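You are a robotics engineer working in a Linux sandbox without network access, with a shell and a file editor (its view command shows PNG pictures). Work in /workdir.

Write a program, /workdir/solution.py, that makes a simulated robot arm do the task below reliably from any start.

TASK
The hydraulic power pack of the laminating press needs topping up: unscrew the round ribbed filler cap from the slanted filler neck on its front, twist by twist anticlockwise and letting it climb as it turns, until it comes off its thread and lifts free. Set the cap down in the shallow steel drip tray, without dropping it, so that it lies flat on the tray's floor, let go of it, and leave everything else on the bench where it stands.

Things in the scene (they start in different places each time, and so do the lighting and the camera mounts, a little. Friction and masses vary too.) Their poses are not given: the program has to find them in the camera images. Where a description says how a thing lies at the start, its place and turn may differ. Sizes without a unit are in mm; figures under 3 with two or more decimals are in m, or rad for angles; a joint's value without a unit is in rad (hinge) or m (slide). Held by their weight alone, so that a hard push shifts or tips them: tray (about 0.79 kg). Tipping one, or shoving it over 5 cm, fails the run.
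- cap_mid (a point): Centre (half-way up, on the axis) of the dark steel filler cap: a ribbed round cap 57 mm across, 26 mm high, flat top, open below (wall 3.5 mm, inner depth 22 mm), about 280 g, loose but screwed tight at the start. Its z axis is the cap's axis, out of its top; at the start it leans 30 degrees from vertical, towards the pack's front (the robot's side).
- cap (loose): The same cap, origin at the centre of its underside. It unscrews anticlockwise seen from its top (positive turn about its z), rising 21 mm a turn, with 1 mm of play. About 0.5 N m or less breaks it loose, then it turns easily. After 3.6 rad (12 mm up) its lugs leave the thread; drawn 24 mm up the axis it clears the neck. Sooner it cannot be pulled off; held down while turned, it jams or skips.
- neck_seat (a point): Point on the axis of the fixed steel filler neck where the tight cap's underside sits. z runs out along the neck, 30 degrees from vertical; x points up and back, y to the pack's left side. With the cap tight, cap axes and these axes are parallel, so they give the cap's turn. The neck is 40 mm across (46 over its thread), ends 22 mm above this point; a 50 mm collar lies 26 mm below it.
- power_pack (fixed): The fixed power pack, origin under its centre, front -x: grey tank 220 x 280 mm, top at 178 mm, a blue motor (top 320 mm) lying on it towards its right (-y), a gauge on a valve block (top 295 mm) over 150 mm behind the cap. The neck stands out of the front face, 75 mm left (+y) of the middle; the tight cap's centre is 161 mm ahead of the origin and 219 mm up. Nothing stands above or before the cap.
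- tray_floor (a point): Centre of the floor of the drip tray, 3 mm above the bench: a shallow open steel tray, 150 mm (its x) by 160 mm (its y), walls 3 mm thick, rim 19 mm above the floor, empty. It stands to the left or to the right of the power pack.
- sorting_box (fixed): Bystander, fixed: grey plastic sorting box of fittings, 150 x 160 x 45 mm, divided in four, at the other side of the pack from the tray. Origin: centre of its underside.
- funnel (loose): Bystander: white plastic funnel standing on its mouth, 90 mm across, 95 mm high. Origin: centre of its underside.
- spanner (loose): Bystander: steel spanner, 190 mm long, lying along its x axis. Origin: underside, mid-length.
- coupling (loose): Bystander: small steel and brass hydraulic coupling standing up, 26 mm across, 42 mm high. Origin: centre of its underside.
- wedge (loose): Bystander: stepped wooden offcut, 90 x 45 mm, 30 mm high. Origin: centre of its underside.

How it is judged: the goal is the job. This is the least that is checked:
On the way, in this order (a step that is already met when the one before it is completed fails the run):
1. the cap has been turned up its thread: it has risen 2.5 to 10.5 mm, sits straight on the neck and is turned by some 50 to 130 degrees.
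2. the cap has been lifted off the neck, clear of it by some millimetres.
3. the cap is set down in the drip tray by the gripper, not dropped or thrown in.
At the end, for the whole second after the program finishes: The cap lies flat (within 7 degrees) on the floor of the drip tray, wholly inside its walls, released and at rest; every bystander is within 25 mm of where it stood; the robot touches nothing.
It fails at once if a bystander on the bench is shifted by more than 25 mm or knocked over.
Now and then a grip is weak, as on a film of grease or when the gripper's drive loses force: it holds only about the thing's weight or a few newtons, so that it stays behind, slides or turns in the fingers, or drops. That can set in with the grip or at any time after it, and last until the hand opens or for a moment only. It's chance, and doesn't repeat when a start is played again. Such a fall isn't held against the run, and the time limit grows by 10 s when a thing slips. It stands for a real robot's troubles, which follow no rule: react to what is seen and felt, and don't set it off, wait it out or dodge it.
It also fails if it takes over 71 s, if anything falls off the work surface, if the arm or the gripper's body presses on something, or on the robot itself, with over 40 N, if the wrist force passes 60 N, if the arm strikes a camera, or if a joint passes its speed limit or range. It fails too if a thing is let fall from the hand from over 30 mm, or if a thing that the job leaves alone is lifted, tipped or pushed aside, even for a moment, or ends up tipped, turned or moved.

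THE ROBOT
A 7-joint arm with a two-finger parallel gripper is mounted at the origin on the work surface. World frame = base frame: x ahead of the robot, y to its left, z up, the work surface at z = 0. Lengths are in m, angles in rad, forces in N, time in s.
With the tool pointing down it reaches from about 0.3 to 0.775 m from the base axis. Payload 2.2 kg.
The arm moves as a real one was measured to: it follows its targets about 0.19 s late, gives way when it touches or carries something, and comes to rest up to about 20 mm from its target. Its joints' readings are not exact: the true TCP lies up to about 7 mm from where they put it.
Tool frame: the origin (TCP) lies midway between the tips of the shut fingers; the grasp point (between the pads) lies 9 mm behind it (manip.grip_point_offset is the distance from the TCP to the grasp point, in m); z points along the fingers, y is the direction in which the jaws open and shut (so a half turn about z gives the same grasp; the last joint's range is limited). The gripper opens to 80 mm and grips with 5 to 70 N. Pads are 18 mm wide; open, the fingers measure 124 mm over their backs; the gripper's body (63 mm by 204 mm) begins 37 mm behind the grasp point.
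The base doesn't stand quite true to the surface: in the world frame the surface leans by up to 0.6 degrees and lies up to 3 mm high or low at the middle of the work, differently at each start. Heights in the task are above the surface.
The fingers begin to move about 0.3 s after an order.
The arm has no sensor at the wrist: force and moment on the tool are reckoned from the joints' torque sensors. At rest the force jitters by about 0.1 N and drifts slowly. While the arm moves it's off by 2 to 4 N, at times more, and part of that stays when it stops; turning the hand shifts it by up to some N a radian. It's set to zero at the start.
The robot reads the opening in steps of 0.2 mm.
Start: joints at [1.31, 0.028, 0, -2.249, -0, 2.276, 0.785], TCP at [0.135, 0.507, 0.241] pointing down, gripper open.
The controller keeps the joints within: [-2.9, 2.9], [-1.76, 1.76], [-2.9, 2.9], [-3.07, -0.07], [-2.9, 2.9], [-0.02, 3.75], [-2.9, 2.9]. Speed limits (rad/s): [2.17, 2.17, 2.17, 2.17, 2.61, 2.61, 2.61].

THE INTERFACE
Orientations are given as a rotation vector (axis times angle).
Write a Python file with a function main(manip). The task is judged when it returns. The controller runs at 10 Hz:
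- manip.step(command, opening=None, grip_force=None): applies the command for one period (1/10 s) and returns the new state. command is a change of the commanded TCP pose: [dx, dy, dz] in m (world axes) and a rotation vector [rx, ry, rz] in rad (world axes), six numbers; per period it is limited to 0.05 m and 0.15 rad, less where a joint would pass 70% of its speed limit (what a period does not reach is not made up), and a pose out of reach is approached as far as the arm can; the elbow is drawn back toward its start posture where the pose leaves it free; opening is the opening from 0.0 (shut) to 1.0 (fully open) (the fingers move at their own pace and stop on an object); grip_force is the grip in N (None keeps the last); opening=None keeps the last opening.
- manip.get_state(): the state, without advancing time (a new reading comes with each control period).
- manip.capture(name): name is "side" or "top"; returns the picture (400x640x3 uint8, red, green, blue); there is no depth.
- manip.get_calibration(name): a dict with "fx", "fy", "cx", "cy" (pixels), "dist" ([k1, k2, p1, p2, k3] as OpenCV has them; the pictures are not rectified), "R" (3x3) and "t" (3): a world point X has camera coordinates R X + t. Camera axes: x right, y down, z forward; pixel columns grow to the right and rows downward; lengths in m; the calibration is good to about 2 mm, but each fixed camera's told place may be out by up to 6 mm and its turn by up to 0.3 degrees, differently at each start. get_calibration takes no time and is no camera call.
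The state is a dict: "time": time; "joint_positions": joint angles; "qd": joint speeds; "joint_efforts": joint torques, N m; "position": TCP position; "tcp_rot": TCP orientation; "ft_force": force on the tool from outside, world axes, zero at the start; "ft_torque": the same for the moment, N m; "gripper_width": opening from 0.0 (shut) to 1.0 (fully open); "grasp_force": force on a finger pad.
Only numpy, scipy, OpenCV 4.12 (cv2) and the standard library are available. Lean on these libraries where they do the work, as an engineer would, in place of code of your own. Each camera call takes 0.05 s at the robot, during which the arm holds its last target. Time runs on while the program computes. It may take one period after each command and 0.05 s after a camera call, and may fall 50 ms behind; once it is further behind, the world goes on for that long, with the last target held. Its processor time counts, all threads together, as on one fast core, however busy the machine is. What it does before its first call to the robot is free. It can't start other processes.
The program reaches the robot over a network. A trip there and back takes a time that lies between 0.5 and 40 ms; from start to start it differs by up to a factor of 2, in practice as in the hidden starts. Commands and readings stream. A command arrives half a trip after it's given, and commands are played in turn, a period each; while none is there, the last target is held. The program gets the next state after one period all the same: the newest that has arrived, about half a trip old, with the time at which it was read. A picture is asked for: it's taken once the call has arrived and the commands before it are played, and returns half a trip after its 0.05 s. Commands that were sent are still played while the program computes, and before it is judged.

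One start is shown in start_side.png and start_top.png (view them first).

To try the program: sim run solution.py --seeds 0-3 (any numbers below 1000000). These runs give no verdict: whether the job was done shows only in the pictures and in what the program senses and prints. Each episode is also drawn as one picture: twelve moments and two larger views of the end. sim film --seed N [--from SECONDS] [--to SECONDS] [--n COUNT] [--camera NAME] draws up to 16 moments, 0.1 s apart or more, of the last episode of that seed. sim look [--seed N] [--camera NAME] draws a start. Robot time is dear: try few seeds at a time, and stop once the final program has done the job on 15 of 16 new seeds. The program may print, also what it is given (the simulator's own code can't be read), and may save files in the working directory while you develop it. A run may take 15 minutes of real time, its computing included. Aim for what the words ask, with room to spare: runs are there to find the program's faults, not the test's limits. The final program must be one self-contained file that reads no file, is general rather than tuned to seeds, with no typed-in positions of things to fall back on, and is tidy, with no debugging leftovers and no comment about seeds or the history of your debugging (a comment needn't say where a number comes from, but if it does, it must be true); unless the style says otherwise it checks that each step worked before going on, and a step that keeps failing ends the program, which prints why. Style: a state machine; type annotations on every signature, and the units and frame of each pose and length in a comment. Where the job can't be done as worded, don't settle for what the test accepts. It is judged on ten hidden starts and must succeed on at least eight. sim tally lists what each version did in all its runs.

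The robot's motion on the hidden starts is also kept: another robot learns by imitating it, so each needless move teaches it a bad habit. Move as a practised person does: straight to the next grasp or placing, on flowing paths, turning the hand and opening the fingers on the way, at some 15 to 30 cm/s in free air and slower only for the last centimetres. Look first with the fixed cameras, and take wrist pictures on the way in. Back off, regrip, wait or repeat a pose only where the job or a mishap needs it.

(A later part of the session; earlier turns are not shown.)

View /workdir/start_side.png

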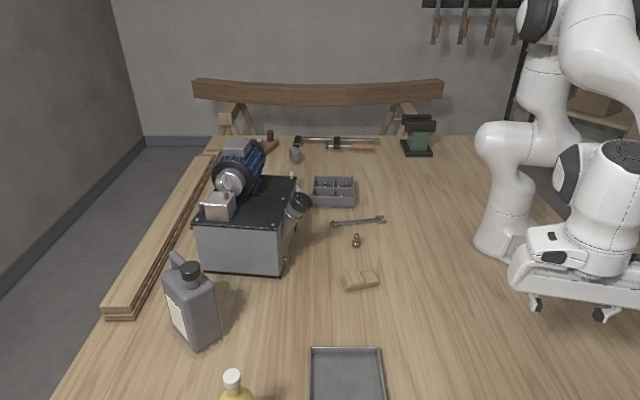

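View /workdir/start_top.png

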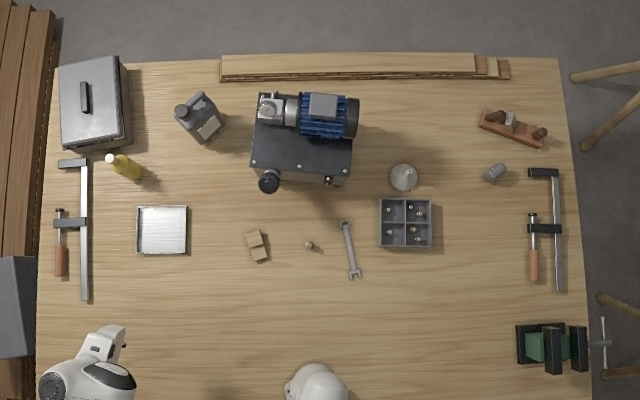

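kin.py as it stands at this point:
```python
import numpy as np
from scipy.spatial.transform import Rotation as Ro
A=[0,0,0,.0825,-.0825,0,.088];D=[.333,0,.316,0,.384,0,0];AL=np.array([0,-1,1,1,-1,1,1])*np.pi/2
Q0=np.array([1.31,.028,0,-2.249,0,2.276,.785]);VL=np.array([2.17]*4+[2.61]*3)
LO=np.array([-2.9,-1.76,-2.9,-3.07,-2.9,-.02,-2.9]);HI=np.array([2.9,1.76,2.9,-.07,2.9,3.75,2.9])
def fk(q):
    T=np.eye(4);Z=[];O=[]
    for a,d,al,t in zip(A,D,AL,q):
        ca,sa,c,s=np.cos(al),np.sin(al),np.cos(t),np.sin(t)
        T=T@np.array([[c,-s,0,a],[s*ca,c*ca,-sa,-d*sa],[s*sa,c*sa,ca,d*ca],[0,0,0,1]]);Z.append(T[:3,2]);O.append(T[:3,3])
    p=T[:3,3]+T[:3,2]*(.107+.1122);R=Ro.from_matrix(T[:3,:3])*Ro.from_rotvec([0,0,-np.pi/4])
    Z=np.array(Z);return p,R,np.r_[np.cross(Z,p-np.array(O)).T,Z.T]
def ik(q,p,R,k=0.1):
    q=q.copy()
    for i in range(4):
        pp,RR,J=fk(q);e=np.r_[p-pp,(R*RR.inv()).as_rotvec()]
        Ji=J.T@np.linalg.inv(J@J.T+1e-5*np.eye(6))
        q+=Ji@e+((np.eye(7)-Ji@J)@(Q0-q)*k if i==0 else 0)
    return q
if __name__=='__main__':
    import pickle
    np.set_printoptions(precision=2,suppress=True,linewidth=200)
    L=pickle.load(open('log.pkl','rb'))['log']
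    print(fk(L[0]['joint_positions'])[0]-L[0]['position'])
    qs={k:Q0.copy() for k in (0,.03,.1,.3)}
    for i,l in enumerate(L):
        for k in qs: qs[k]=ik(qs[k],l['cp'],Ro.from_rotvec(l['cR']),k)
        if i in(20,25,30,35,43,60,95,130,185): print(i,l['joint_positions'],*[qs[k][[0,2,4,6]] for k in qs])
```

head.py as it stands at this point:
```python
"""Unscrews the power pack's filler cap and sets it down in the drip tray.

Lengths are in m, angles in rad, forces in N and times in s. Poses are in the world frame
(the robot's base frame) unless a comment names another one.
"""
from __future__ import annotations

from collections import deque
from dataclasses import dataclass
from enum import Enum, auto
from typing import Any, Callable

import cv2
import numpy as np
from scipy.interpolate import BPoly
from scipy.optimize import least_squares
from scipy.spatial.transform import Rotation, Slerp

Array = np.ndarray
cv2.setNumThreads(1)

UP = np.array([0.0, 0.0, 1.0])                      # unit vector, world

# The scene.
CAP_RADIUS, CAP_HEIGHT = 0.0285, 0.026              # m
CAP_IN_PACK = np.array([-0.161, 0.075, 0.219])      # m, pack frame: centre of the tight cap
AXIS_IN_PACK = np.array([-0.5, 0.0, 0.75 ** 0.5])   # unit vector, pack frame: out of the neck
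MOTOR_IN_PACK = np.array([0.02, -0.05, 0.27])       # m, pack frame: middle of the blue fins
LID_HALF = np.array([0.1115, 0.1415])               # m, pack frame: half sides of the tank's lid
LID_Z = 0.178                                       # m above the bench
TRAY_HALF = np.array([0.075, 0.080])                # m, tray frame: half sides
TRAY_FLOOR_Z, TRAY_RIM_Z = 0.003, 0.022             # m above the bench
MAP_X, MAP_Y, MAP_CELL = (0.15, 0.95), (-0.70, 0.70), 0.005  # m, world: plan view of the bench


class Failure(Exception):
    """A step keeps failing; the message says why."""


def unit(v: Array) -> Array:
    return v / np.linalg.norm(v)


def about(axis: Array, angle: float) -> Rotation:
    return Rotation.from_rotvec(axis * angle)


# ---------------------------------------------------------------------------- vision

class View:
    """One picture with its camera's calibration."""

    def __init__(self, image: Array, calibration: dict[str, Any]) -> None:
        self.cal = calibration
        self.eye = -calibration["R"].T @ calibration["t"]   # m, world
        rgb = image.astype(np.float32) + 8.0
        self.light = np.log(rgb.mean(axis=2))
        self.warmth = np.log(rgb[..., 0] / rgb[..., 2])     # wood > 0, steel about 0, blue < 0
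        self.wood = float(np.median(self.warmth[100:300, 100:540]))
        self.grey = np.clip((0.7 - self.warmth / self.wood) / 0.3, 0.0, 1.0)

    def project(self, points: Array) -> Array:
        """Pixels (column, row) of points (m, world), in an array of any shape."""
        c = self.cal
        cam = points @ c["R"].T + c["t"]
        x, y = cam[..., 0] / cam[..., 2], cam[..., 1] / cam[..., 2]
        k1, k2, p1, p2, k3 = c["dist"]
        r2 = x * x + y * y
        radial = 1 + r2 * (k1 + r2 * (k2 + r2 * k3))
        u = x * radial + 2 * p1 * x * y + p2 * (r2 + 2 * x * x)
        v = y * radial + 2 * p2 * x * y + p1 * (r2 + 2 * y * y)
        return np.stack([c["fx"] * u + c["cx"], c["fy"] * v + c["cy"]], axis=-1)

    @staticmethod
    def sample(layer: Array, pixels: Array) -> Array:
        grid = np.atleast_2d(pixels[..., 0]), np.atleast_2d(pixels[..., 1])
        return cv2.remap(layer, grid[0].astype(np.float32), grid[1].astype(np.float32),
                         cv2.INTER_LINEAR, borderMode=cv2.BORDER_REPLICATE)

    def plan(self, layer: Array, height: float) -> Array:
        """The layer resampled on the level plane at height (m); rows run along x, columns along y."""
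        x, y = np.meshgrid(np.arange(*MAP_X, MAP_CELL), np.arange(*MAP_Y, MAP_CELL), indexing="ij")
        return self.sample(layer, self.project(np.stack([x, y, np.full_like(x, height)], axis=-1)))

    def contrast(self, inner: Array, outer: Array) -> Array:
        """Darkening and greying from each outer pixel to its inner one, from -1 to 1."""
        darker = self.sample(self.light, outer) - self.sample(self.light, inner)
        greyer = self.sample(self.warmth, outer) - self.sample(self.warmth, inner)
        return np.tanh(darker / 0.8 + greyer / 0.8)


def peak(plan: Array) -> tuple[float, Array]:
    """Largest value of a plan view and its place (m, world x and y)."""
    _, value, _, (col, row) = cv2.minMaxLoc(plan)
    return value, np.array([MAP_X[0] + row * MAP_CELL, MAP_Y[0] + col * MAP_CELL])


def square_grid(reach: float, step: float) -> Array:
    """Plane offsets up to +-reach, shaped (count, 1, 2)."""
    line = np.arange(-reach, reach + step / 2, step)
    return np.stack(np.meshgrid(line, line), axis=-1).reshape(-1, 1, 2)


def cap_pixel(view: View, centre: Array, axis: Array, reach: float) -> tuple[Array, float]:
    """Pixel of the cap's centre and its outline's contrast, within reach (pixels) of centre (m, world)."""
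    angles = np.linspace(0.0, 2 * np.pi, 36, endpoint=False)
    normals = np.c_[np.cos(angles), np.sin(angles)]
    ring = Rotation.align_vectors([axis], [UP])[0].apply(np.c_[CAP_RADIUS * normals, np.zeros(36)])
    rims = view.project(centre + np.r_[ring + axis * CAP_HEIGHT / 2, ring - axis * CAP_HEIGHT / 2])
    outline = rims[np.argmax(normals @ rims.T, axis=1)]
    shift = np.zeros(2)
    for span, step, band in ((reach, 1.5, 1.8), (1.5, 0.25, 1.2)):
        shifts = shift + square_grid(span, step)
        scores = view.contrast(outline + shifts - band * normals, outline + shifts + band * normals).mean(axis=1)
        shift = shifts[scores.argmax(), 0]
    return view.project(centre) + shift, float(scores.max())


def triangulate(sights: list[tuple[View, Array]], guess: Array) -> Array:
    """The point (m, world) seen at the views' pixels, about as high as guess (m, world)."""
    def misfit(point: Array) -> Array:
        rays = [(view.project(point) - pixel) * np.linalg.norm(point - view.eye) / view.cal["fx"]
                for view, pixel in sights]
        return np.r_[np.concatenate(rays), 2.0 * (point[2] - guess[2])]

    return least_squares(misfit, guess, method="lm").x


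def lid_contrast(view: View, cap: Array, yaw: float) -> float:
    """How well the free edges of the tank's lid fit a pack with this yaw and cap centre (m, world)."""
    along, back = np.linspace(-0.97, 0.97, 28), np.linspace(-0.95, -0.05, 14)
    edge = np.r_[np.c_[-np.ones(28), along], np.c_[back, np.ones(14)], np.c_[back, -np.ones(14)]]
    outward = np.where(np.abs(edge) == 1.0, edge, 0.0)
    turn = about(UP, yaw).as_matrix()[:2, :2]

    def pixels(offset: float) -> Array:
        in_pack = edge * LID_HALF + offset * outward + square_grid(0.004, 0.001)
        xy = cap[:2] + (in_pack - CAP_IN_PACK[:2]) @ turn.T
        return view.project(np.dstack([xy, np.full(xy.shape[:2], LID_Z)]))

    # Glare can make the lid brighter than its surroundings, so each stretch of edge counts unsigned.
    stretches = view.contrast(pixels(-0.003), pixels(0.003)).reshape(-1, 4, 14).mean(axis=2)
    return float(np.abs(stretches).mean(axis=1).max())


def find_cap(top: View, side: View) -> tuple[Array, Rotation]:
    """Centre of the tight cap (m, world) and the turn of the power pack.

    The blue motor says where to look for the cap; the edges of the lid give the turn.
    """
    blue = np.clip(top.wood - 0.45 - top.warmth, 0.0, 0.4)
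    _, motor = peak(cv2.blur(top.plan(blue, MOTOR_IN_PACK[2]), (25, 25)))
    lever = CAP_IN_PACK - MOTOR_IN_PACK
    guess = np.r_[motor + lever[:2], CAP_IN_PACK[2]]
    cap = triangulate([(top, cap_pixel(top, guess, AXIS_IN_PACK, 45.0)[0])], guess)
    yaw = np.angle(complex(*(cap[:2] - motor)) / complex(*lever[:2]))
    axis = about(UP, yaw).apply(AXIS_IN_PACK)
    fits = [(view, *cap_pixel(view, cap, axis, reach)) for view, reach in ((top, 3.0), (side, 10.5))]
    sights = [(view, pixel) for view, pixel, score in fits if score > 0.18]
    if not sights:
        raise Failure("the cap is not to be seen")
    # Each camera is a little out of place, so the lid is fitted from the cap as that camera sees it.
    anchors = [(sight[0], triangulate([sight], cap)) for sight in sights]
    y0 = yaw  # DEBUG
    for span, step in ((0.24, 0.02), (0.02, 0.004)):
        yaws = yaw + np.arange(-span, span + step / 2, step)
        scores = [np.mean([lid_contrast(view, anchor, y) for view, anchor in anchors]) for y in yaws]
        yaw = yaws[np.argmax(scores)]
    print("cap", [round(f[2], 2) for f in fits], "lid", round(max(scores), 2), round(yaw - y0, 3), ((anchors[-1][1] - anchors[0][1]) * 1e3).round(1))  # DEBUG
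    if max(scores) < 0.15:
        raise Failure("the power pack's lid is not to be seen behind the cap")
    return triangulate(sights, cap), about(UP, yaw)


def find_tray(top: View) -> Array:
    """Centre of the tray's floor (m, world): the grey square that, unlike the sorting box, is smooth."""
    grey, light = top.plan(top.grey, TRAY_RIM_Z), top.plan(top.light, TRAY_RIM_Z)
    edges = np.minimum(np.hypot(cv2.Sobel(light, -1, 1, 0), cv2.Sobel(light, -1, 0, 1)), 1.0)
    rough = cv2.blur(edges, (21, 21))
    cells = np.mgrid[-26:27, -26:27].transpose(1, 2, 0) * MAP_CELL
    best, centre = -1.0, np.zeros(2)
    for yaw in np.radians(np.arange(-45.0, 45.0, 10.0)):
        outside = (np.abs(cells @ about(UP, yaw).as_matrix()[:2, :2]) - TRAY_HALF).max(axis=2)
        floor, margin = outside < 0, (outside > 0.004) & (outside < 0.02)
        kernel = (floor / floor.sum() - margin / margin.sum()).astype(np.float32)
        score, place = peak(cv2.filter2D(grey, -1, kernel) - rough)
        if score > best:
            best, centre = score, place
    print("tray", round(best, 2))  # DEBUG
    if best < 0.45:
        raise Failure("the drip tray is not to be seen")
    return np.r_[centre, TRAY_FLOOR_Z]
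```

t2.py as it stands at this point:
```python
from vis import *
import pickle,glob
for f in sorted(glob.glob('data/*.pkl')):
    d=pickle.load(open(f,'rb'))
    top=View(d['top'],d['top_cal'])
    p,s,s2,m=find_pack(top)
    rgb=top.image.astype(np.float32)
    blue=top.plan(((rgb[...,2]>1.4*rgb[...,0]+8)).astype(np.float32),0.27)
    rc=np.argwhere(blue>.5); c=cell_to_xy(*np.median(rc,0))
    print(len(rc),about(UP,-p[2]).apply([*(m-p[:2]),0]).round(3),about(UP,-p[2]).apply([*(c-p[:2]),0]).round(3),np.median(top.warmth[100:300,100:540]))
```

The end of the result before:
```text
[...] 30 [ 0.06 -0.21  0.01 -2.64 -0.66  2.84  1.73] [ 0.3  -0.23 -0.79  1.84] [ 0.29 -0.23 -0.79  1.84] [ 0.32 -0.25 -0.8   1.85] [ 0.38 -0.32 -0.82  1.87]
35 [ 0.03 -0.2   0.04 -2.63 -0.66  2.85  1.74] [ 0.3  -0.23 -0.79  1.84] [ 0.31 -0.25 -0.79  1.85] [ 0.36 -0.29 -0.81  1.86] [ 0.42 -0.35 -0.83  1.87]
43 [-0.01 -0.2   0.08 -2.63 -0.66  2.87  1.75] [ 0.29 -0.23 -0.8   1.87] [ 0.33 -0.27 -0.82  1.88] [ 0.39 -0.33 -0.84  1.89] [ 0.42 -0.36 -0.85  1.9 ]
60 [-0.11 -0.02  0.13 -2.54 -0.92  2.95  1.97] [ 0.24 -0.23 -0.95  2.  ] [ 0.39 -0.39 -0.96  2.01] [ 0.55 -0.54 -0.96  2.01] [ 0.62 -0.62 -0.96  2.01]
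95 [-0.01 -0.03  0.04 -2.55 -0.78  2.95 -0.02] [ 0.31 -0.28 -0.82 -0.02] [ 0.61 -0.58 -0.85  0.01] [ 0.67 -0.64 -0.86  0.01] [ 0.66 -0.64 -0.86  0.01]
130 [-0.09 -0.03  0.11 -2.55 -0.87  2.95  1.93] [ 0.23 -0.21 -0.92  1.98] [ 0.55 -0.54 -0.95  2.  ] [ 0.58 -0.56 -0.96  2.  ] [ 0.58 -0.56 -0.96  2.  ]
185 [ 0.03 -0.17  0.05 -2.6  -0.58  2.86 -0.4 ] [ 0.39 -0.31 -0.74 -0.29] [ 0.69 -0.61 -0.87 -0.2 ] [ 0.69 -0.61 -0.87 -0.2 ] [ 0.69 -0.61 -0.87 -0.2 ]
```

```bash
cd /workdir; cat > kin2.py <<'E'
from kin import *
import pickle
np.set_printoptions(precision=2,suppress=True,linewidth=200)
def ik2(q,p,R,W,k,lam=1e-5):
    q=q.copy()
    for i in range(4):
        pp,RR,J=fk(q);e=np.r_[p-pp,(R*RR.inv()).as_rotvec()]
        Ji=J.T@np.linalg.inv(J@J.T+lam*np.eye(6))
        q+=Ji@e+((np.eye(7)-Ji@J)@((Q0-q)*W)*k if i==0 else 0)
    return q
if __name__=='__main__':
  L=pickle.load(open('log.pkl','rb'))['log']
  for W in ([0,0,1,0,0,0,0],[0,1,1,1,1,1,1],[0,1,1,1,1,1,0],[0,1,1,1,0,0,0]):
    for k in (.05,.1,.2,.4,.8):
        q=Q0.copy();E=[]
        for i,l in enumerate(L[:-3]):
            q=ik2(q,l['cp'],Ro.from_rotvec(l['cR']),np.array(W),k);E.append(q-L[i+2]['joint_positions'])
        print(W,k,np.sqrt(np.mean(np.square(E),0)))
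E
python3 kin2.py
```

```text
[0, 0, 1, 0, 0, 0, 0] 0.05 [0.1  0.02 0.11 0.02 0.04 0.02 0.04]
[0, 0, 1, 0, 0, 0, 0] 0.1 [0.07 0.02 0.08 0.02 0.03 0.02 0.03]
[0, 0, 1, 0, 0, 0, 0] 0.2 [0.07 0.02 0.07 0.02 0.02 0.02 0.02]
[0, 0, 1, 0, 0, 0, 0] 0.4 [0.08 0.02 0.08 0.02 0.03 0.02 0.02]
[0, 0, 1, 0, 0, 0, 0] 0.8 [0.09 0.02 0.09 0.02 0.04 0.02 0.03]
[0, 1, 1, 1, 1, 1, 1] 0.05 [0.06 0.02 0.06 0.02 0.02 0.02 0.02]
[0, 1, 1, 1, 1, 1, 1] 0.1 [0.14 0.02 0.14 0.02 0.05 0.03 0.03]
[0, 1, 1, 1, 1, 1, 1] 0.2 [0.21 0.03 0.22 0.02 0.1  0.03 0.06]
[0, 1, 1, 1, 1, 1, 1] 0.4 [0.25 0.03 0.26 0.02 0.13 0.04 0.09]
[0, 1, 1, 1, 1, 1, 1] 0.8 [0.26 0.03 0.27 0.02 0.15 0.04 0.1 ]
[0, 1, 1, 1, 1, 1, 0] 0.05 [0.02 0.03 0.03 0.02 0.02 0.02 0.03]
[0, 1, 1, 1, 1, 1, 0] 0.1 [0.04 0.03 0.04 0.02 0.01 0.02 0.02]
[0, 1, 1, 1, 1, 1, 0] 0.2 [0.08 0.03 0.08 0.02 0.04 0.02 0.03]
[0, 1, 1, 1, 1, 1, 0] 0.4 [0.1  0.03 0.1  0.02 0.05 0.02 0.03]
[0, 1, 1, 1, 1, 1, 0] 0.8 [0.11 0.03 0.11 0.02 0.06 0.02 0.04]
[0, 1, 1, 1, 0, 0, 0] 0.05 [0.11 0.02 0.11 0.02 0.04 0.02 0.04]
[0, 1, 1, 1, 0, 0, 0] 0.1 [0.08 0.02 0.08 0.02 0.03 0.02 0.03]
[0, 1, 1, 1, 0, 0, 0] 0.2 [0.08 0.02 0.08 0.02 0.02 0.02 0.02]
[0, 1, 1, 1, 0, 0, 0] 0.4 [0.08 0.02 0.09 0.02 0.03 0.02 0.03]
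[0, 1, 1, 1, 0, 0, 0] 0.8 [0.09 0.02 0.09 0.02 0.04 0.02 0.03]
```

```bash
cd /workdir; cat > kin3.py <<'E'
from kin2 import *
from scipy.interpolate import BPoly
from scipy.spatial.transform import Slerp
W=np.array([0,1,1,1,1,1,0])
for x,y,yaw in [(x,y,w) for x in(.46,.58) for y in(-.13,.05,.26) for w in(-.3,0,.3)]:
    Rp=Ro.from_rotvec([0,0,yaw]);ax=Rp.apply([-.5,0,.866]);Y=Rp.apply([0,-1,0]);Rg=Ro.from_matrix(np.c_[np.cross(Y,-ax),Y,-ax])
    g=np.array([x,y,.219])-.007*ax;q=Q0.copy();p0,R0,_=fk(q)
    B=BPoly(np.array([p0,g+ax*.14,g+ax*.04])[:,None],[0,1]);sl=Slerp([0,1],Ro.concatenate([R0,Rg]));v=np.zeros(7)
    for i in range(1,31):
        u=i/30;u=u*u*(3-2*u);n=ik2(q,B(u),sl(u),W,.06);v=np.maximum(v,abs(n-q)*10/VL);q=n
    v2=0
    for i in range(1,9): n=ik2(q,g+ax*.04*(1-i/8),Rg,W,.06);v2=max(v2,(abs(n-q)*10/VL).max());q=n
    qa=q.copy()
    for i in range(60): q=ik2(q,g,Rg,W,.06)
    print(x,y,yaw,qa,q[[2,4,6]],v.max().round(2),round(v2,2),np.linalg.svd(fk(q)[2])[1][-1].round(3))
E
python3 kin3.py
```

```text
0.46 -0.13 -0.3 [-0.23 -0.13 -0.1  -2.77 -0.3   3.16  1.05] [ 0.05 -0.1   0.9 ] 0.48 0.1 0.056
0.46 -0.13 0 [ 0.53 -0.2  -0.81 -2.76  0.26  3.12  0.23] [-0.61  0.55  0.  ] 0.5 0.3 0.039
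0.46 -0.13 0.3 [ 0.71 -0.27 -1.01 -2.7   0.45  2.97 -0.28] [-0.48  0.86 -0.57] 0.52 0.22 0.075
0.46 0.05 -0.3 [-0.25 -0.19  0.28 -2.73 -0.88  2.99  1.97] [ 0.28 -0.88  1.97] 0.33 0.16 0.062
0.46 0.05 0 [-0.11 -0.18  0.15 -2.81 -0.43  3.16  1.26] [ 0.26 -0.25  1.12] 0.33 0.19 0.053
0.46 0.05 0.3 [ 0.66 -0.21 -0.56 -2.82  0.14  3.15  0.42] [-0.47  0.31  0.29] 0.35 0.23 0.047
0.46 0.26 -0.3 [ 0.54  0.01  0.01 -2.44 -0.9   2.64  2.4 ] [-0.01 -0.9   2.4 ] 0.34 0.06 0.168
0.46 0.26 0 [ 0.43 -0.    0.05 -2.5  -0.94  2.85  2.13] [ 0.01 -0.94  2.13] 0.31 0.08 0.112
0.46 0.26 0.3 [ 0.37  0.    0.06 -2.55 -0.76  3.05  1.66] [ 0.01 -0.76  1.66] 0.23 0.13 0.063
0.58 -0.13 -0.3 [ 0.08  0.16 -0.3  -2.4  -0.02  3.07  0.91] [-0.16 -0.15  1.01] 0.4 0.08 0.088
0.58 -0.13 0 [ 0.23  0.18 -0.38 -2.33  0.81  2.96 -0.11] [0.1  0.57 0.06] 0.4 0.16 0.095
0.58 -0.13 0.3 [ 0.31  0.19 -0.52 -2.27  0.98  2.75 -0.56] [ 0.06  0.82 -0.46] 0.43 0.15 0.138
0.58 0.05 -0.3 [ 0.24  0.13 -0.2  -2.36 -0.76  2.93  1.84] [-0.17 -0.76  1.85] 0.34 0.07 0.111
0.58 0.05 0 [ 0.3   0.13 -0.24 -2.44 -0.16  3.08  1.02] [-0.16 -0.22  1.07] 0.28 0.08 0.079
0.58 0.05 0.3 [ 0.46  0.14 -0.31 -2.38  0.77  2.99 -0.08] [0.1  0.6  0.05] 0.27 0.16 0.087
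0.58 0.26 -0.3 [ 0.72  0.28 -0.28 -2.12 -0.68  2.69  2.12] [-0.25 -0.69  2.13] 0.33 0.06 0.17
0.58 0.26 0 [ 0.69  0.26 -0.29 -2.19 -0.56  2.89  1.73] [-0.28 -0.57  1.73] 0.28 0.07 0.136
0.58 0.26 0.3 [ 0.64  0.26 -0.23 -2.25 -0.09  3.02  1.01] [-0.17 -0.16  1.07] 0.17 0.07 0.121
```

```bash
cd /workdir; python3 - <<'E'
s=open('head.py').read()
s=s.replace("from typing import Any, Callable","from typing import Any, Callable, Iterator")
s=s.replace('''

class Failure''','''PITCH = 0.021 / (2 * np.pi)                         # m of climb per rad of turn
THREAD_TURN = 3.6                                   # rad until the lugs leave the thread

# The robot.
PERIOD = 0.1                                        # s
LAG_WEIGHTS = np.array([0.1, 0.25, 0.4, 0.25])      # how the last four targets show in the pose now
FULL_OPENING = 0.080                                # m
WRIST_LIMIT = 2.65                                  # rad: how far the last joint is used either way
WRIST_NEUTRAL = np.pi / 4                           # rad: last joint with tool x pointing away from the base

# The job.
FREE_SPEED, NEAR_SPEED, TOUCH_SPEED = 0.28, 0.07, 0.035  # m/s
ACCELERATION = 0.6                                  # m/s^2
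TURN_RADIUS = 0.2                                   # m: a turn is paced like an arc of this radius
GRIP_FORCE = 60.0                                   # N
GRIP_ABOVE_CENTRE = 0.003                           # m along the cap's axis; keeps the fingertips off the floor
FIRST_TWIST, SPARE_TURN = 1.9, 0.4                  # rad
TWIST_PULL = 4.0                                    # N up the axis: the cap's weight and a little more
LEAD_START, LEAD_RANGE = 0.009, (0.002, 0.020)      # m up the axis by which the target leads to give that pull
MAX_MISHAPS = 4                                     # of each kind


class Failure''')
s=s.replace('''        self.grey = np.clip((0.7 - self.warmth / self.wood) / 0.3, 0.0, 1.0)
''','')
s=s.replace('''    def contrast(''','''    def edges(self, height: float) -> Array:
        """Strength of the edges, 0 to 1, in the plan view at height (m)."""
        light = self.plan(self.light, height)
        return np.minimum(np.hypot(cv2.Sobel(light, -1, 1, 0), cv2.Sobel(light, -1, 0, 1)), 1.0)

    def contrast(''')
s=s.replace('''    grey, light = top.plan(top.grey, TRAY_RIM_Z), top.plan(top.light, TRAY_RIM_Z)
    edges = np.minimum(np.hypot(cv2.Sobel(light, -1, 1, 0), cv2.Sobel(light, -1, 0, 1)), 1.0)
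    rough = cv2.blur(edges, (21, 21))
''','''    grey = np.clip((0.7 - top.plan(top.warmth, TRAY_RIM_Z) / top.wood) / 0.3, 0.0, 1.0)
    rough = cv2.blur(top.edges(TRAY_RIM_Z), (21, 21))
''')
open('head.py','w').write(s)
E
cat > body.py <<'E'

def find_rise(before: View, now: View, cap: Array, axis: Array) -> float | None:
    """How far (m) the cap has climbed since it was tight at cap (m, world); None if it has left the neck."""
    tight, full_score = cap_pixel(before, cap, axis, 10.5)
    seen_tight = triangulate([(before, tight)], cap)
    rises = np.arange(0.0, 0.0151, 0.001)
    scores = [outline_contrast(now, seen_tight + rise * axis, axis, np.zeros((1, 1, 2)), 1.2)[0] for rise in rises]
    print("rise", round(full_score, 2), np.round(scores, 2))  # DEBUG
    return float(rises[np.argmax(scores)]) if max(scores) > 0.65 * full_score else None


def find_fallen_cap(before: View, top: View, side: View) -> tuple[Array, Array]:
    """Centre (m, world) and axis of a cap that lies where the picture before had none."""
    darker = top.plan(top.light - before.light, CAP_HEIGHT)
    darker = np.clip(np.median(darker) - darker, 0.0, 1.0)
    score, place = peak(cv2.blur(darker, (7, 7)))
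    if score < 0.3:
        raise Failure("the cap fell and is not to be seen")
    best, centre, axis = -1.0, np.zeros(3), UP
    for lean in np.radians([0.0, 25.0, 90.0]):
        for heading in np.radians(np.arange(0.0, 360.0 if lean < 1.0 else 180.0, 15.0 if lean else 360.0)):
            trial = (about(UP, heading) * about(np.array([0.0, 1.0, 0.0]), lean)).apply(UP)
            guess = np.r_[place, CAP_HEIGHT / 2 * np.cos(lean) + CAP_RADIUS * np.sin(lean)]
            fits = [(view, *cap_pixel(view, guess, trial, reach)) for view, reach in ((top, 4.5), (side, 9.0))]
            score = sum(fit[2] for fit in fits) + (0.0 if lean else 0.05)
            if score > best:
                sights = [(view, pixel) for view, pixel, contrast in fits if view is top or contrast > 0.4]
                best, centre, axis = score, triangulate(sights, guess), trial
                dbg = [round(f[2], 2) for f in fits]  # DEBUG
    print("fallen", centre.round(3), axis.round(2), dbg)  # DEBUG
    return centre, axis


def clutter(top: View, place: Array, hand: Rotation) -> float:
    """How much stands under the fingers and the gripper's body of a hand at place (m, world)."""
    across, along = np.meshgrid(np.linspace(-1.0, 1.0, 9), np.r_[-0.14:-0.03:0.01, 0.04:0.15:0.01])
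    footprint = np.c_[(across * np.where(np.abs(along) < 0.075, 0.015, 0.05)).ravel(), along.ravel()]
    xy = place[:2] + footprint @ hand.as_matrix()[:2, :2].T
    heights = np.where(np.abs(along) < 0.075, 0.02, 0.06).ravel()
    warmth = top.sample(top.warmth, top.project(np.c_[xy, heights]))
    return float(np.clip((np.abs(warmth / top.wood - 1.0) - 0.35) / 0.3, 0.0, 1.0).mean())


# ---------------------------------------------------------------------------- motion

def pace(steps: Array, limits: Array, start_speed: float = 0.0) -> Array:
    """Fractional sample index, for each period, of a move that speeds up and slows down evenly.

    steps are the distances (m) between the samples, limits the speed (m/s) allowed at each.
    """
    run = 2 * ACCELERATION * np.r_[0.0, np.cumsum(steps)]
    squared = np.r_[max(start_speed, 0.005), limits[1:-1], 0.005] ** 2
    speeding = np.minimum.accumulate(squared - run) + run
    braking = np.minimum.accumulate((squared + run)[::-1])[::-1] - run
    speed = np.sqrt(np.minimum(speeding, braking))
    times = np.r_[0.0, np.cumsum(2 * steps / (speed[1:] + speed[:-1]))]
    ticks = np.linspace(0.0, times[-1], max(int(np.ceil(times[-1] / PERIOD)), 1) + 1)[1:]
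    return np.interp(ticks, times, np.arange(len(times)))


def hand_pose(fingers: Array, jaws: Array) -> Rotation:
    """Tool orientation with its z along fingers and its y along jaws (unit vectors, world)."""
    return Rotation.from_matrix(np.c_[np.cross(jaws, fingers), jaws, fingers])


class Arm:
    """Steers the grasp point, and learns a trim for the sag and friction of the joints as it goes."""

    def __init__(self, manip: Any) -> None:
        self.manip = manip
        self.read(manip.get_state())
        self.target, self.target_rot = self.point, self.rot           # grasp point (m), world
        self.sent, self.sent_rot = self.state["position"], self.rot   # commanded TCP (m), world
        self.trim, self.trim_rot = np.zeros(3), np.zeros(3)           # m and rad, world
        self.recent = deque([(self.point, self.rot)] * 4, maxlen=4)
        self.opening = 1.0

    def read(self, state: dict[str, Any]) -> None:
        self.state = state
        self.rot = Rotation.from_rotvec(state["tcp_rot"])
        self.point = state["position"] - self.manip.grip_point_offset * self.rot.apply(UP)  # m, world
        self.force = np.asarray(state["ft_force"])                    # N, world; its bias shifts with the pose
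        self.torque = np.asarray(state["ft_torque"])                  # N m, world
        self.gap = state["gripper_width"] * FULL_OPENING              # m
        self.wrist = state["joint_positions"][6]                      # rad

    def view(self, camera: str) -> View:
        return View(self.manip.capture(camera), self.manip.get_calibration(camera))

    def holding(self) -> bool:
        return abs(self.gap - 2 * CAP_RADIUS) < 0.006 and self.state["grasp_force"] > 0.5

    def step(self, point: Array, rot: Rotation, free: bool = True) -> None:
        """One period towards a grasp point (m, world) and orientation; free if the hand touches nothing."""
        tcp = point + self.trim + self.manip.grip_point_offset * rot.apply(UP)
        tcp_rot = Rotation.from_rotvec(self.trim_rot) * rot
        move, turn = tcp - self.sent, (tcp_rot * self.sent_rot.inv()).as_rotvec()
        move *= min(1.0, 0.049 / (np.linalg.norm(move) + 1e-9))
        turn *= min(1.0, 0.149 / (np.linalg.norm(turn) + 1e-9))
        self.read(self.manip.step(np.r_[move, turn], self.opening, GRIP_FORCE))
        self.sent, self.sent_rot = self.sent + move, Rotation.from_rotvec(turn) * self.sent_rot
        if free:
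            self.learn_trim()
        self.target, self.target_rot = point, rot
        self.recent.append((point, rot))

    def learn_trim(self) -> None:
        """Integrates the tracking error, the less the faster the hand moves: then it is mostly lag."""
        misses = np.array([point - self.point for point, _ in self.recent])
        turns = np.array([(rot * self.rot.inv()).as_rotvec() for _, rot in self.recent])
        speed = np.linalg.norm(misses[-1] - misses[0]) / (3 * PERIOD)
        rate = np.linalg.norm(turns[-1] - turns[0]) / (3 * PERIOD)
        gain = 0.25 / (1.0 + (speed / 0.12) ** 2)
        self.trim = np.clip(self.trim + gain * LAG_WEIGHTS @ misses, -0.035, 0.035)
        self.trim_rot += gain / (1.0 + (rate / 0.2) ** 2) * LAG_WEIGHTS @ turns

    def hold(self, free: bool = True) -> None:
        self.step(self.target, self.target_rot, free)

    def hold_until(self, done: Callable[[], bool], seconds: float) -> bool:
        """Keeps still, touching something, until done() or for seconds at most."""
        for _ in range(round(seconds / PERIOD)):
            if done():
                break
            self.hold(free=False)
        return done()

    def rest_here(self) -> None:
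        """Takes the present pose for the target, which lets off any push or pull."""
        self.target = self.point
        self.recent.extend([(self.point, self.rot)] * 4)

    def path(self, via: list[Array], rot: Rotation, end: Array | None = None, end_speed: float = NEAR_SPEED,
             start_speed: float = 0.0) -> Iterator[tuple[Array, Rotation]]:
        """Poses, one a period, of a curve that is drawn towards the via points and reaches the last.

        The hand turns to rot on the way. If end is given, the path runs on straight to it at
        end_speed (m/s). Points are in m, world.
        """
        shares = np.linspace(0.0, 1.0, 200)
        points = BPoly(np.array([self.target, *via])[:, None], [0.0, 1.0])(shares)
        turned = 0.5 - 0.5 * np.cos(np.pi * shares)
        limits = np.full(200, FREE_SPEED)
        if end is not None:
            points = np.r_[points, np.linspace(via[-1], end, 61)[1:]]
            turned, limits = np.r_[turned, np.ones(60)], np.r_[limits, np.full(60, end_speed)]
        turning = Slerp([0.0, 1.0], Rotation.concatenate([self.target_rot, rot]))
        arc = TURN_RADIUS * (rot * self.target_rot.inv()).magnitude()
        steps = np.maximum(np.linalg.norm(np.diff(points, axis=0), axis=1), arc * np.diff(turned)) + 1e-9
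        samples = np.arange(len(points))
        for at in pace(steps, limits, start_speed):
            point = np.array([np.interp(at, samples, column) for column in points.T])
            yield point, turning(np.interp(at, samples, turned))

    def travel(self, via: list[Array], rot: Rotation) -> None:
        """Follows path() through free air."""
        for pose in self.path(via, rot):
            self.step(*pose)


def swing(angle: float) -> Array:
    """Angle turned (rad) after each period of a smooth turn by angle."""
    return angle * pace(np.full(100, TURN_RADIUS * abs(angle) / 100), np.full(101, FREE_SPEED)) / 100


# ---------------------------------------------------------------------------- the job

class State(Enum):
    LOOK = auto()
    APPROACH = auto()
    GRIP = auto()
    TWIST = auto()
    WIND_BACK = auto()
    LIFT = auto()
    CARRY = auto()
    RELEASE = auto()
    CHECK_NECK = auto()
    SEARCH = auto()
    DONE = auto()


@dataclass
class Grasp:
    """Where the cap is to be taken."""
    point: Array       # m, world: grasp point
    rot: Rotation      # tool orientation, world
    cap_axis: Array    # unit vector, world
    on_neck: bool

    @property
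    def out(self) -> Array:
        """Unit vector (world) along which the hand comes in and leaves."""
        return -self.rot.apply(UP)


class Job:
    """The state machine: each state's method does its step, checks it and returns the next state."""

    top: View           # the pictures of the start
    side: View
    cap: Array          # m, world: centre of the tight cap as the cameras see it
    pack: Rotation      # turn of the power pack, world
    axis: Array         # unit vector, world: out of the neck
    tray: Array         # m, world: centre of the tray's floor
    seat: Array         # m, world: grasp point on the tight cap, corrected by touch
    grasp: Grasp

    def __init__(self, manip: Any) -> None:
        self.arm = Arm(manip)
        self.home = self.arm.point, self.arm.rot   # m, world; the arm hides nothing from there
        self.turned = 0.0                          # rad: how far the cap is unscrewed
        self.free_force = np.zeros(3)              # N, world: reading just before the fingers close
        self.axis_in_hand = -UP                    # unit vector, tool frame: the held cap's axis
        self.mishaps: Counter[str] = Counter()

    def run(self) -> None:
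        steps = {State.LOOK: self.look, State.APPROACH: self.approach, State.GRIP: self.grip,
                 State.TWIST: self.twist, State.WIND_BACK: self.wind_back, State.LIFT: self.lift,
                 State.CARRY: self.carry, State.RELEASE: self.release,
                 State.CHECK_NECK: self.check_neck, State.SEARCH: self.search}
        state = State.LOOK
        while state is not State.DONE:
            print(f"{self.arm.state['time']:5.1f} s  {state.name}")
            state = steps[state]()

    def mishap(self, what: str) -> None:
        print(f"{self.arm.state['time']:5.1f} s  mishap: {what}")
        self.mishaps[what] += 1
        if self.mishaps[what] >= MAX_MISHAPS:
            raise Failure(f"{what}, {MAX_MISHAPS} times")

    def look(self) -> State:
        self.top, self.side = self.arm.view("top"), self.arm.view("side")
        self.cap, self.pack = find_cap(self.top, self.side)
        self.tray = find_tray(self.top)
        self.axis = self.pack.apply(AXIS_IN_PACK)
        self.seat = self.cap + GRIP_ABOVE_CENTRE * self.axis
        self.aim_at_neck(0.0)
        return State.APPROACH

    def aim_at_neck(self, rise: float) -> None:
        """Plans the grasp, jaws level, of a cap that has climbed by rise (m)."""
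        rot = hand_pose(-self.axis, self.pack.apply([0.0, -1.0, 0.0]))
        self.grasp = Grasp(self.seat + rise * self.axis, rot, self.axis, True)

    def approach(self) -> State:
        """Brings the open fingers down around the cap, and feels whether one lands on it."""
        arm, grasp = self.arm, self.grasp
        arm.opening = 1.0
        out, above = grasp.out, grasp.point + 0.05 * grasp.out
        distance = np.linalg.norm(above - arm.target)
        via = [above + out * min(0.1 if grasp.on_neck else 0.2, distance / 2), above]
        force, torque, waited = None, arm.torque, 0
        for point, rot in arm.path(via, grasp.rot, grasp.point):
            arm.step(point, rot)
            if np.linalg.norm(point - grasp.point) > 0.034:
                continue
            while force is None and waited < 10 and np.linalg.norm(np.cross(arm.point - point, out)) > 0.003:
                arm.hold()
                waited += 1
            if force is None:
                force, torque = arm.force, arm.torque
            elif (arm.force - force) @ out > 8.0:
                return self.step_aside(arm.force - force, arm.torque - torque)
        arm.opening = 0.0
        for _ in range(3):
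            arm.hold()
            if (arm.force - force) @ out > 8.0:
                return self.step_aside(arm.force - force, arm.torque - torque)
        return State.GRIP

    def step_aside(self, force: Array, torque: Array) -> State:
        """Backs off and aims further towards the finger that met this force (N) and torque (N m), world."""
        self.mishap("a finger landed on something")
        arm, grasp = self.arm, self.grasp
        arm.opening = 1.0
        moment = torque - np.cross(SENSOR_TO_TIPS * -grasp.out, force)
        jaws = grasp.rot.apply([0.0, 1.0, 0.0])
        shift = 0.008 * np.sign(moment @ np.cross(jaws, grasp.out)) * jaws
        print("aside", grasp.rot.inv().apply([force, torque, moment, shift]).round(3))  # DEBUG
        grasp.point = grasp.point + shift
        if grasp.on_neck:
            self.seat = self.seat + shift
        arm.rest_here()
        arm.travel([arm.point + 0.02 * grasp.out, grasp.point + 0.055 * grasp.out], grasp.rot)
        return State.APPROACH

    def grip(self) -> State:
        arm = self.arm
        self.free_force = arm.force
        arm.opening = 0.0
        arm.hold_until(lambda: arm.gap < 0.045 or arm.holding() and arm.state["grasp_force"] > GRIP_FORCE / 2, 0.9)
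        if not arm.holding():
            self.mishap("the fingers missed the cap")
            return State.CHECK_NECK if self.grasp.on_neck else State.SEARCH
        self.axis_in_hand = self.grasp.rot.inv().apply(self.grasp.cap_axis)
        return State.TWIST if self.grasp.on_neck else State.LIFT

    def twist(self) -> State:
        """Turns the cap with a slight pull, so that it climbs, and follows the axis that the jaws feel."""
        arm, axis = self.arm, self.axis
        wanted = FIRST_TWIST if self.turned < 0.5 else THREAD_TURN + SPARE_TURN - self.turned
        angle = min(wanted, arm.wrist + WRIST_LIMIT)
        start, start_rot, first_rot = arm.point, arm.target_rot, arm.rot
        centre = self.seat + axis * ((start - self.seat) @ axis)   # m, world: on the axis, at the hand's height
        normal, moment = 0.05 * np.eye(3), np.zeros(3)
        lead, slipped = LEAD_START, False
        for goal in swing(angle):
            # The middle of the shut jaws crosses the cap's axis; least squares over the turn locate it.
            across, jaws, _ = arm.rot.as_matrix().T
            jaws = unit(jaws - axis * (jaws @ axis))
            normal += np.outer(jaws, jaws)
            moment += jaws * (jaws @ (arm.point - centre))
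            shift = np.linalg.solve(normal, moment)
            off_centre = 0.7 * across * (across @ (arm.point - centre - shift))
            lead = np.clip(lead + 0.0002 * ((arm.force - self.free_force) @ axis + TWIST_PULL), *LEAD_RANGE)
            arm.step(centre + shift + off_centre + axis * (PITCH * goal + lead), about(axis, goal) * start_rot,
                     free=False)
            done = (arm.rot * first_rot.inv()).as_rotvec() @ axis
            threaded = self.turned + done < THREAD_TURN - 0.3
            slipped = not arm.holding() or threaded and (arm.point - start) @ axis > PITCH * done + 0.005
            if slipped:
                break
        if slipped:
            self.mishap("the cap slipped while it was turned")
            return State.CHECK_NECK
        self.seat = self.seat + shift
        self.turned += angle
        return State.LIFT if self.turned > THREAD_TURN + SPARE_TURN / 2 else State.WIND_BACK

    def wind_back(self) -> State:
        """Lets go and turns the open hand back around the cap for the next twist."""
        arm = self.arm
        arm.opening = 1.0
        if not arm.hold_until(lambda: arm.gap > 2 * CAP_RADIUS + 0.002, 1.5):
            raise Failure("the fingers do not open")
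        to_go = THREAD_TURN + SPARE_TURN - self.turned
        angle = max(min(to_go, FIRST_TWIST), to_go + 0.3 - WRIST_LIMIT - arm.wrist)
        start_rot = arm.target_rot
        point = self.seat + self.axis * PITCH * min(self.turned, THREAD_TURN)
        arm.rest_here()
        for goal in swing(-min(angle, WRIST_LIMIT - arm.wrist)):
            arm.step(point, about(self.axis, goal) * start_rot)
        arm.opening = 0.0
        for _ in range(3):
            arm.hold()
        return State.GRIP

    def lift(self) -> State:
        """Draws the cap straight out until it is clear, and feels whether the thread still holds it."""
        arm, out = self.arm, self.axis if self.grasp.on_neck else UP
        start, force = arm.point, arm.force
        for _ in range(20):
            arm.step(arm.target + out * NEAR_SPEED * PERIOD, arm.target_rot, free=False)
            if not arm.holding():
                self.mishap("the cap stayed behind")
                return State.CHECK_NECK if self.grasp.on_neck else State.SEARCH
            if (arm.point - start) @ out > 0.018:
                return State.CARRY
            if (force - arm.force) @ out > 14.0:
                break
        self.mishap("the cap does not lift")
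        if not self.grasp.on_neck:
            return State.SEARCH
        # It has turned less than the hand; how much less is known only roughly.
        self.turned = THREAD_TURN + SPARE_TURN - 1.2
        arm.rest_here()
        arm.hold(free=False)
        return State.TWIST if arm.wrist + WRIST_LIMIT > 1.2 else State.WIND_BACK

    def roomiest(self, place: Array, rots: list[Rotation]) -> Rotation:
        """Of the hand's orientations at place (m, world), one with free room that is soon reached."""
        def cost(rot: Rotation) -> float:
            x, y, _ = rot.apply([0.0, 1.0, 0.0])
            wrist = WRIST_NEUTRAL + np.angle(complex(*place[:2]) / complex(-y, x))
            turn = (rot * self.arm.target_rot.inv()).magnitude()
            return clutter(self.top, place, rot) + 0.06 * turn + float(abs(wrist) > 2.0)

        return min(rots, key=cost)

    def carry(self) -> State:
        """Takes the cap round the front of the pack and lowers it until it meets the tray's floor."""
        arm = self.arm
        held_axis = arm.target_rot.apply(self.axis_in_hand)
        level = Rotation.align_vectors([UP], [held_axis])[0] * arm.target_rot
        rot = self.roomiest(self.tray, [about(UP, yaw) * level for yaw in np.radians(np.arange(-90, 91, 15))])
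        down = self.tray + UP * (CAP_HEIGHT / 2 + GRIP_ABOVE_CENTRE)   # m, world: grasp point with the cap down
        via = carry_points(arm.target, self.grasp, down, self.cap, self.pack)
        readings: deque[tuple[float, float]] = deque(maxlen=5)         # height (m) and upward force (N)
        for point, rot_now in arm.path(via, rot, down - 0.035 * UP, TOUCH_SPEED, NEAR_SPEED):
            landing = arm.point[2] < down[2] + 0.015
            arm.step(point, rot_now, free=not landing)
            if not arm.holding():
                self.mishap("the cap left the fingers")
                near_neck = self.grasp.on_neck and np.linalg.norm(arm.point - self.seat) < 0.09
                return State.CHECK_NECK if near_neck else State.SEARCH
            readings.append((arm.point[2], arm.force[2]))
            if point[2] < down[2] + 0.02:
                stalled = readings[-2][0] - readings[-1][0] < 0.4 * TOUCH_SPEED * PERIOD
                if stalled and readings[-1][1] - min(force for _, force in readings) > 3.5:
                    return State.RELEASE
        raise Failure("the cap did not meet the tray's floor")

    def release(self) -> State:
        arm = self.arm
        arm.opening = 0.95
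        arm.rest_here()
        if not arm.hold_until(lambda: arm.gap > 2 * CAP_RADIUS + 0.006, 1.5):
            raise Failure("the fingers do not open")
        arm.travel([arm.target + 0.09 * UP], arm.target_rot)
        if not arm.hold_until(lambda: arm.point[2] > self.tray[2] + 0.08, 1.0):
            raise Failure("the hand did not get clear of the cap")
        return State.DONE

    def check_neck(self) -> State:
        """After a slip: lets go, draws back and looks how far the cap has really climbed."""
        arm = self.arm
        arm.opening = 1.0
        arm.rest_here()
        arm.hold_until(lambda: arm.gap > 2 * CAP_RADIUS + 0.006, 1.5)
        self.aim_at_neck(0.0)
        back = self.seat + 0.10 * self.axis
        arm.travel([(arm.target + back) / 2], Slerp([0, 1], Rotation.concatenate([arm.target_rot, self.grasp.rot]))(0.4)) if False else None  # DEBUG
        arm.travel([back], self.grasp.rot)
        arm.hold()
        rise = find_rise(self.side, arm.view("side"), self.cap, self.axis)
        if rise is None:
            return State.SEARCH
        self.turned = float(np.clip(rise / PITCH - 0.4, 0.0, THREAD_TURN - 0.6))
        self.aim_at_neck(rise)
        return State.APPROACH

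    def search(self) -> State:
        """After a fall: takes the arm out of the cameras' way and plans to pick the cap up where it lies."""
        arm = self.arm
        arm.opening = 1.0
        arm.rest_here()
        if arm.holding():
            arm.hold_until(lambda: arm.gap > 2 * CAP_RADIUS + 0.006, 1.5)
        home, home_rot = self.home
        raised = np.r_[arm.target[:2], 0.32]
        arm.travel([raised, np.r_[0.5 * unit(raised[:2] + home[:2]), 0.32], home], home_rot)
        for _ in range(3):
            arm.hold()
        centre, axis = find_fallen_cap(self.top, arm.view("top"), arm.view("side"))
        if not 0.28 < np.linalg.norm(centre[:2]) < 0.77:
            raise Failure("the cap fell out of reach")
        if axis[2] > 0.5:
            rots = [Rotation.align_vectors([axis], [UP])[0] * about(UP, yaw) * hand_pose(-UP, np.array([0.0, -1.0, 0.0]))
                    for yaw in np.radians(np.arange(-180, 180, 15))]
            self.grasp = Grasp(centre + GRIP_ABOVE_CENTRE * axis, self.roomiest(centre, rots), axis, False)
        else:
            raise Failure("the cap stands on its edge")
        return State.APPROACH


def carry_points(start: Array, grasp: Grasp, down: Array, cap: Array, pack: Rotation) -> list[Array]:
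    """Via points (m, world) from start, round the front of the pack, to just above down."""
    height = min(0.22, down[2] + 0.04 + np.linalg.norm((down - start)[:2]))
    rising = start + 0.05 * grasp.out if grasp.on_neck else np.r_[start[:2], max(height, start[2])]
    middle = np.r_[(rising[:2] + down[:2]) / 2, max(rising[2], height)]
    front = pack.apply([-1.0, 0.0, 0.0])
    middle += front * max(0.0, 0.10 - (middle - cap) @ front) * float(np.linalg.norm((down - start)[:2]) > 0.15)
    return [rising, middle, np.r_[down[:2], height], down + 0.028 * UP]


def main(manip: Any) -> None:
    try:
        Job(manip).run()
    except Failure as failure:
        print(f"Stopped: {failure}")
    else:
        print("The cap is set down in the drip tray.")
E
python3 - <<'E'
s=open('head.py').read()
a=s.index('def cap_pixel'); b=s.index('def triangulate')
s=s[:a]+'''def outline_contrast(view: View, centre: Array, axis: Array, shifts: Array, band: float) -> Array:
    """Contrast across the outline of a cap at centre (m, world), for each of the shifts (pixels).

    The picture is sampled band (pixels) inside and outside the outline.
    """
    angles = np.linspace(0.0, 2 * np.pi, 36, endpoint=False)
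    normals = np.c_[np.cos(angles), np.sin(angles)]
    ring = CAP_RADIUS * normals @ null_space(axis[None]).T
    rims = view.project(centre + np.r_[ring + axis * CAP_HEIGHT / 2, ring - axis * CAP_HEIGHT / 2])
    outline = rims[np.argmax(normals @ rims.T, axis=1)] + shifts
    return view.contrast(outline - band * normals, outline + band * normals).mean(axis=1)


def cap_pixel(view: View, centre: Array, axis: Array, reach: float) -> tuple[Array, float]:
    """Pixel of the cap's centre and its outline's contrast, within reach (pixels) of centre (m, world)."""
    shift = np.zeros(2)
    for span, step, band in ((reach, 1.5, 1.8), (1.5, 0.25, 1.2)):
        shifts = shift + square_grid(span, step)
        scores = outline_contrast(view, centre, axis, shifts, band)
        shift = shifts[scores.argmax(), 0]
    return view.project(centre) + shift, float(scores.max())


'''+s[b:]
s=s.replace("from collections import deque","from collections import Counter, deque").replace("from scipy.optimize","from scipy.linalg import null_space\nfrom scipy.optimize")
s=s.replace("WRIST_LIMIT =","SENSOR_TO_TIPS = 0.21                               # m along tool z, from where the moment is reckoned\nWRIST_LIMIT =")
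b=open('body.py').read()
b=''.join(l for l in b.splitlines(True) if 'if False' not in l)
open('dev.py','w').write(s+b)
E
cat > harness.py <<'E'

# ---- test harness
import pickle as _pk
_main=main
class _M:
    def __init__(s,m): s.m=m; s.grip_point_offset=m.grip_point_offset; s.log=[]; s.job=None; s.tag=''; s.n=0; s.pics=[]; s.mem={}
    def get_state(s): return s.m.get_state()
    def capture(s,n):
        im=s.m.capture(n); s.pics.append((n,im)); return im
    def get_calibration(s,n): return s.m.get_calibration(n)
    def step(s,c,o=None,f=None):
        s.n+=1
        o,f=_fault(s,o,f)
        st=s.m.step(c,o,f); a=s.job.arm
        s.log.append(dict(st,cp=a.sent+c[:3],cR=(Rotation.from_rotvec(c[3:])*a.sent_rot).as_rotvec(),tag=s.tag,trim=a.trim.copy()))
        return st
def _fault(s,o,f): return o,f
def _after_look(j): pass
#FAULT
def main(manip):
    m=_M(manip); j=Job(m); m.job=j
    for name in "look approach grip twist wind_back lift carry release check_neck search".split():
        def w(f=getattr(j,name),name=name):
            m.tag=name; m.n=0; m.mem[name]=m.mem.get(name,0)+1; r=f()
            if name=='look': _after_look(j)
            if name=='twist': print('   seat',(j.grasp.rot.inv().apply(j.seat-j.cap)*1e3).round(1),'q7',round(j.arm.wrist,2))
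            if name=='carry': print('   down',((j.arm.point-j.tray)*1e3).round(1),'q7',round(j.arm.wrist,2),'tilt',np.degrees(np.arccos(-j.arm.rot.apply(UP)[2])).round(1))
            return r
        setattr(j,name,w)
    try: j.run()
    except Failure as e: print("Stopped",e)
    finally:
        key=int(abs(j.top.cal['t'][0])*1e6); print('key',key,j.cap.round(3),j.pack.as_rotvec()[2].round(2),j.tray)
        end=(manip.capture('side'),manip.capture('top'))
        _pk.dump(dict(log=m.log,cap=j.cap,tray=j.tray,Rg=hand_pose(-j.axis,j.pack.apply([0,-1,0])).as_rotvec(),caps=m.pics,end=end,cal=(j.side.cal,j.top.cal)),open(f'logs/{key}.pkl','wb'))
E
mkdir -p logs
cat > clear.py <<'E'
from dev import *
import pickle,glob
def boxd(P,c,h): return np.linalg.norm(np.maximum(abs(P-c)-h,0),axis=1).min()
g=np.stack(np.meshgrid(np.linspace(-.032,.032,3),np.linspace(-.102,.102,9),[-.037,-.07,-.11]),-1).reshape(-1,3)
t=np.linspace(0,6.28,12);g=np.r_[g,np.c_[.03*np.cos(t),.04*np.sin(t),t*0+.016]]
class A: pass
L=[]
for f in sorted(glob.glob('data/*.pkl')):
    d=pickle.load(open(f,'rb'));top,side=View(d['top'],d['top_cal']),View(d['side'],d['side_cal'])
    L.append((*find_cap(top,side),find_tray(top),top))
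res=[]
for i,(cap,pack,_,top) in enumerate(L):
  for k,(_,_,tray,_) in enumerate(L):
    o=cap-pack.apply(CAP_IN_PACK);tp=pack.inv().apply(tray-o)
    if i!=k and boxd(tp[None],[0,0,0],[.11,.14,.2])<.15: continue
    ax=pack.apply(AXIS_IN_PACK);R=hand_pose(-ax,pack.apply([0,-1,0]));G=Grasp(cap,R,ax,True)
    a=A();a.target=cap+ax*.05;a.target_rot=about(ax,2.1)*R
    j=A();j.arm=a;j.top=top
    level=Rotation.align_vectors([UP],[ax])[0]*a.target_rot
    rot=Job.roomiest(j,tray,[about(UP,y)*level for y in np.radians(np.arange(-90,91,15))]) if i==k else level
    down=tray+.016*UP;m=[9,9];n=0
    for p,r in Arm.path(a,carry_points(a.target,G,down,cap,pack),rot,down,TOUCH_SPEED,NEAR_SPEED):
        P=pack.inv().apply(r.apply(g)+p-o);n+=1
        m=np.minimum(m,[boxd(P,[0,0,.089],[.112,.142,.089]),boxd(P,[.035,-.01,.25],[.075,.16,.07])])
    res.append((i==k,*m.round(3),n,*tp[:2].round(2)))
    if i==k: print(res[-1],np.degrees((rot*level.inv()).as_rotvec()[2]).round())
r=np.array(res);print(r[np.argsort(r[:,1:3].min(1))[:8]])
E
python3 clear.py | grep -v '^cap\|^tray' | sed 's/np.float64//g'
```

```text
(True, (0.103), (0.086), 36, (-0.18), (-0.49)) -45.0
(True, (0.103), (0.086), 32, (-0.33), (0.5)) -30.0
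(True, (0.101), (0.069), 36, (-0.11), (-0.48)) -30.0
(True, (0.103), (0.086), 26, (-0.22), (0.29)) -15.0
(True, (0.103), (0.086), 35, (-0.17), (0.6)) -60.0
(True, (0.103), (0.086), 31, (-0.29), (-0.31)) -15.0
(True, (0.076), (0.086), 29, (-0.25), (-0.27)) -30.0
(True, (0.103), (0.086), 27, (-0.17), (0.35)) -45.0
(True, (0.103), (0.086), 27, (-0.25), (0.32)) -15.0
(True, (0.103), (0.087), 32, (-0.41), (0.46)) -15.0
(True, (0.103), (0.086), 30, (-0.28), (0.43)) -30.0
(True, (0.103), (0.086), 33, (-0.34), (-0.39)) -45.0
(True, (0.103), (0.087), 27, (-0.38), (0.26)) 0.0
(True, (0.103), (0.086), 30, (-0.31), (-0.27)) -45.0
(True, (0.103), (0.086), 33, (-0.19), (-0.41)) -30.0
(True, (0.103), (0.086), 28, (-0.22), (0.36)) -15.0
[[ 0.0e+00  5.1e-02  1.6e-02  3.1e+01 -8.0e-02 -3.1e-01]
 [ 0.0e+00  5.4e-02  3.0e-02  3.1e+01 -1.1e-01 -3.1e-01]
 [ 0.0e+00  7.2e-02  3.8e-02  3.3e+01 -9.0e-02 -3.6e-01]
 [ 0.0e+00  4.8e-02  4.2e-02  3.0e+01 -1.4e-01 -3.0e-01]
 [ 0.0e+00  4.2e-02  8.1e-02  2.9e+01 -2.1e-01 -2.7e-01]
 [ 0.0e+00  4.5e-02  5.4e-02  3.0e+01 -1.6e-01 -2.9e-01]
 [ 0.0e+00  4.5e-02  8.6e-02  2.8e+01 -2.3e-01 -2.4e-01]
 [ 0.0e+00  5.7e-02  5.5e-02  3.1e+01 -1.5e-01 -3.1e-01]]
```

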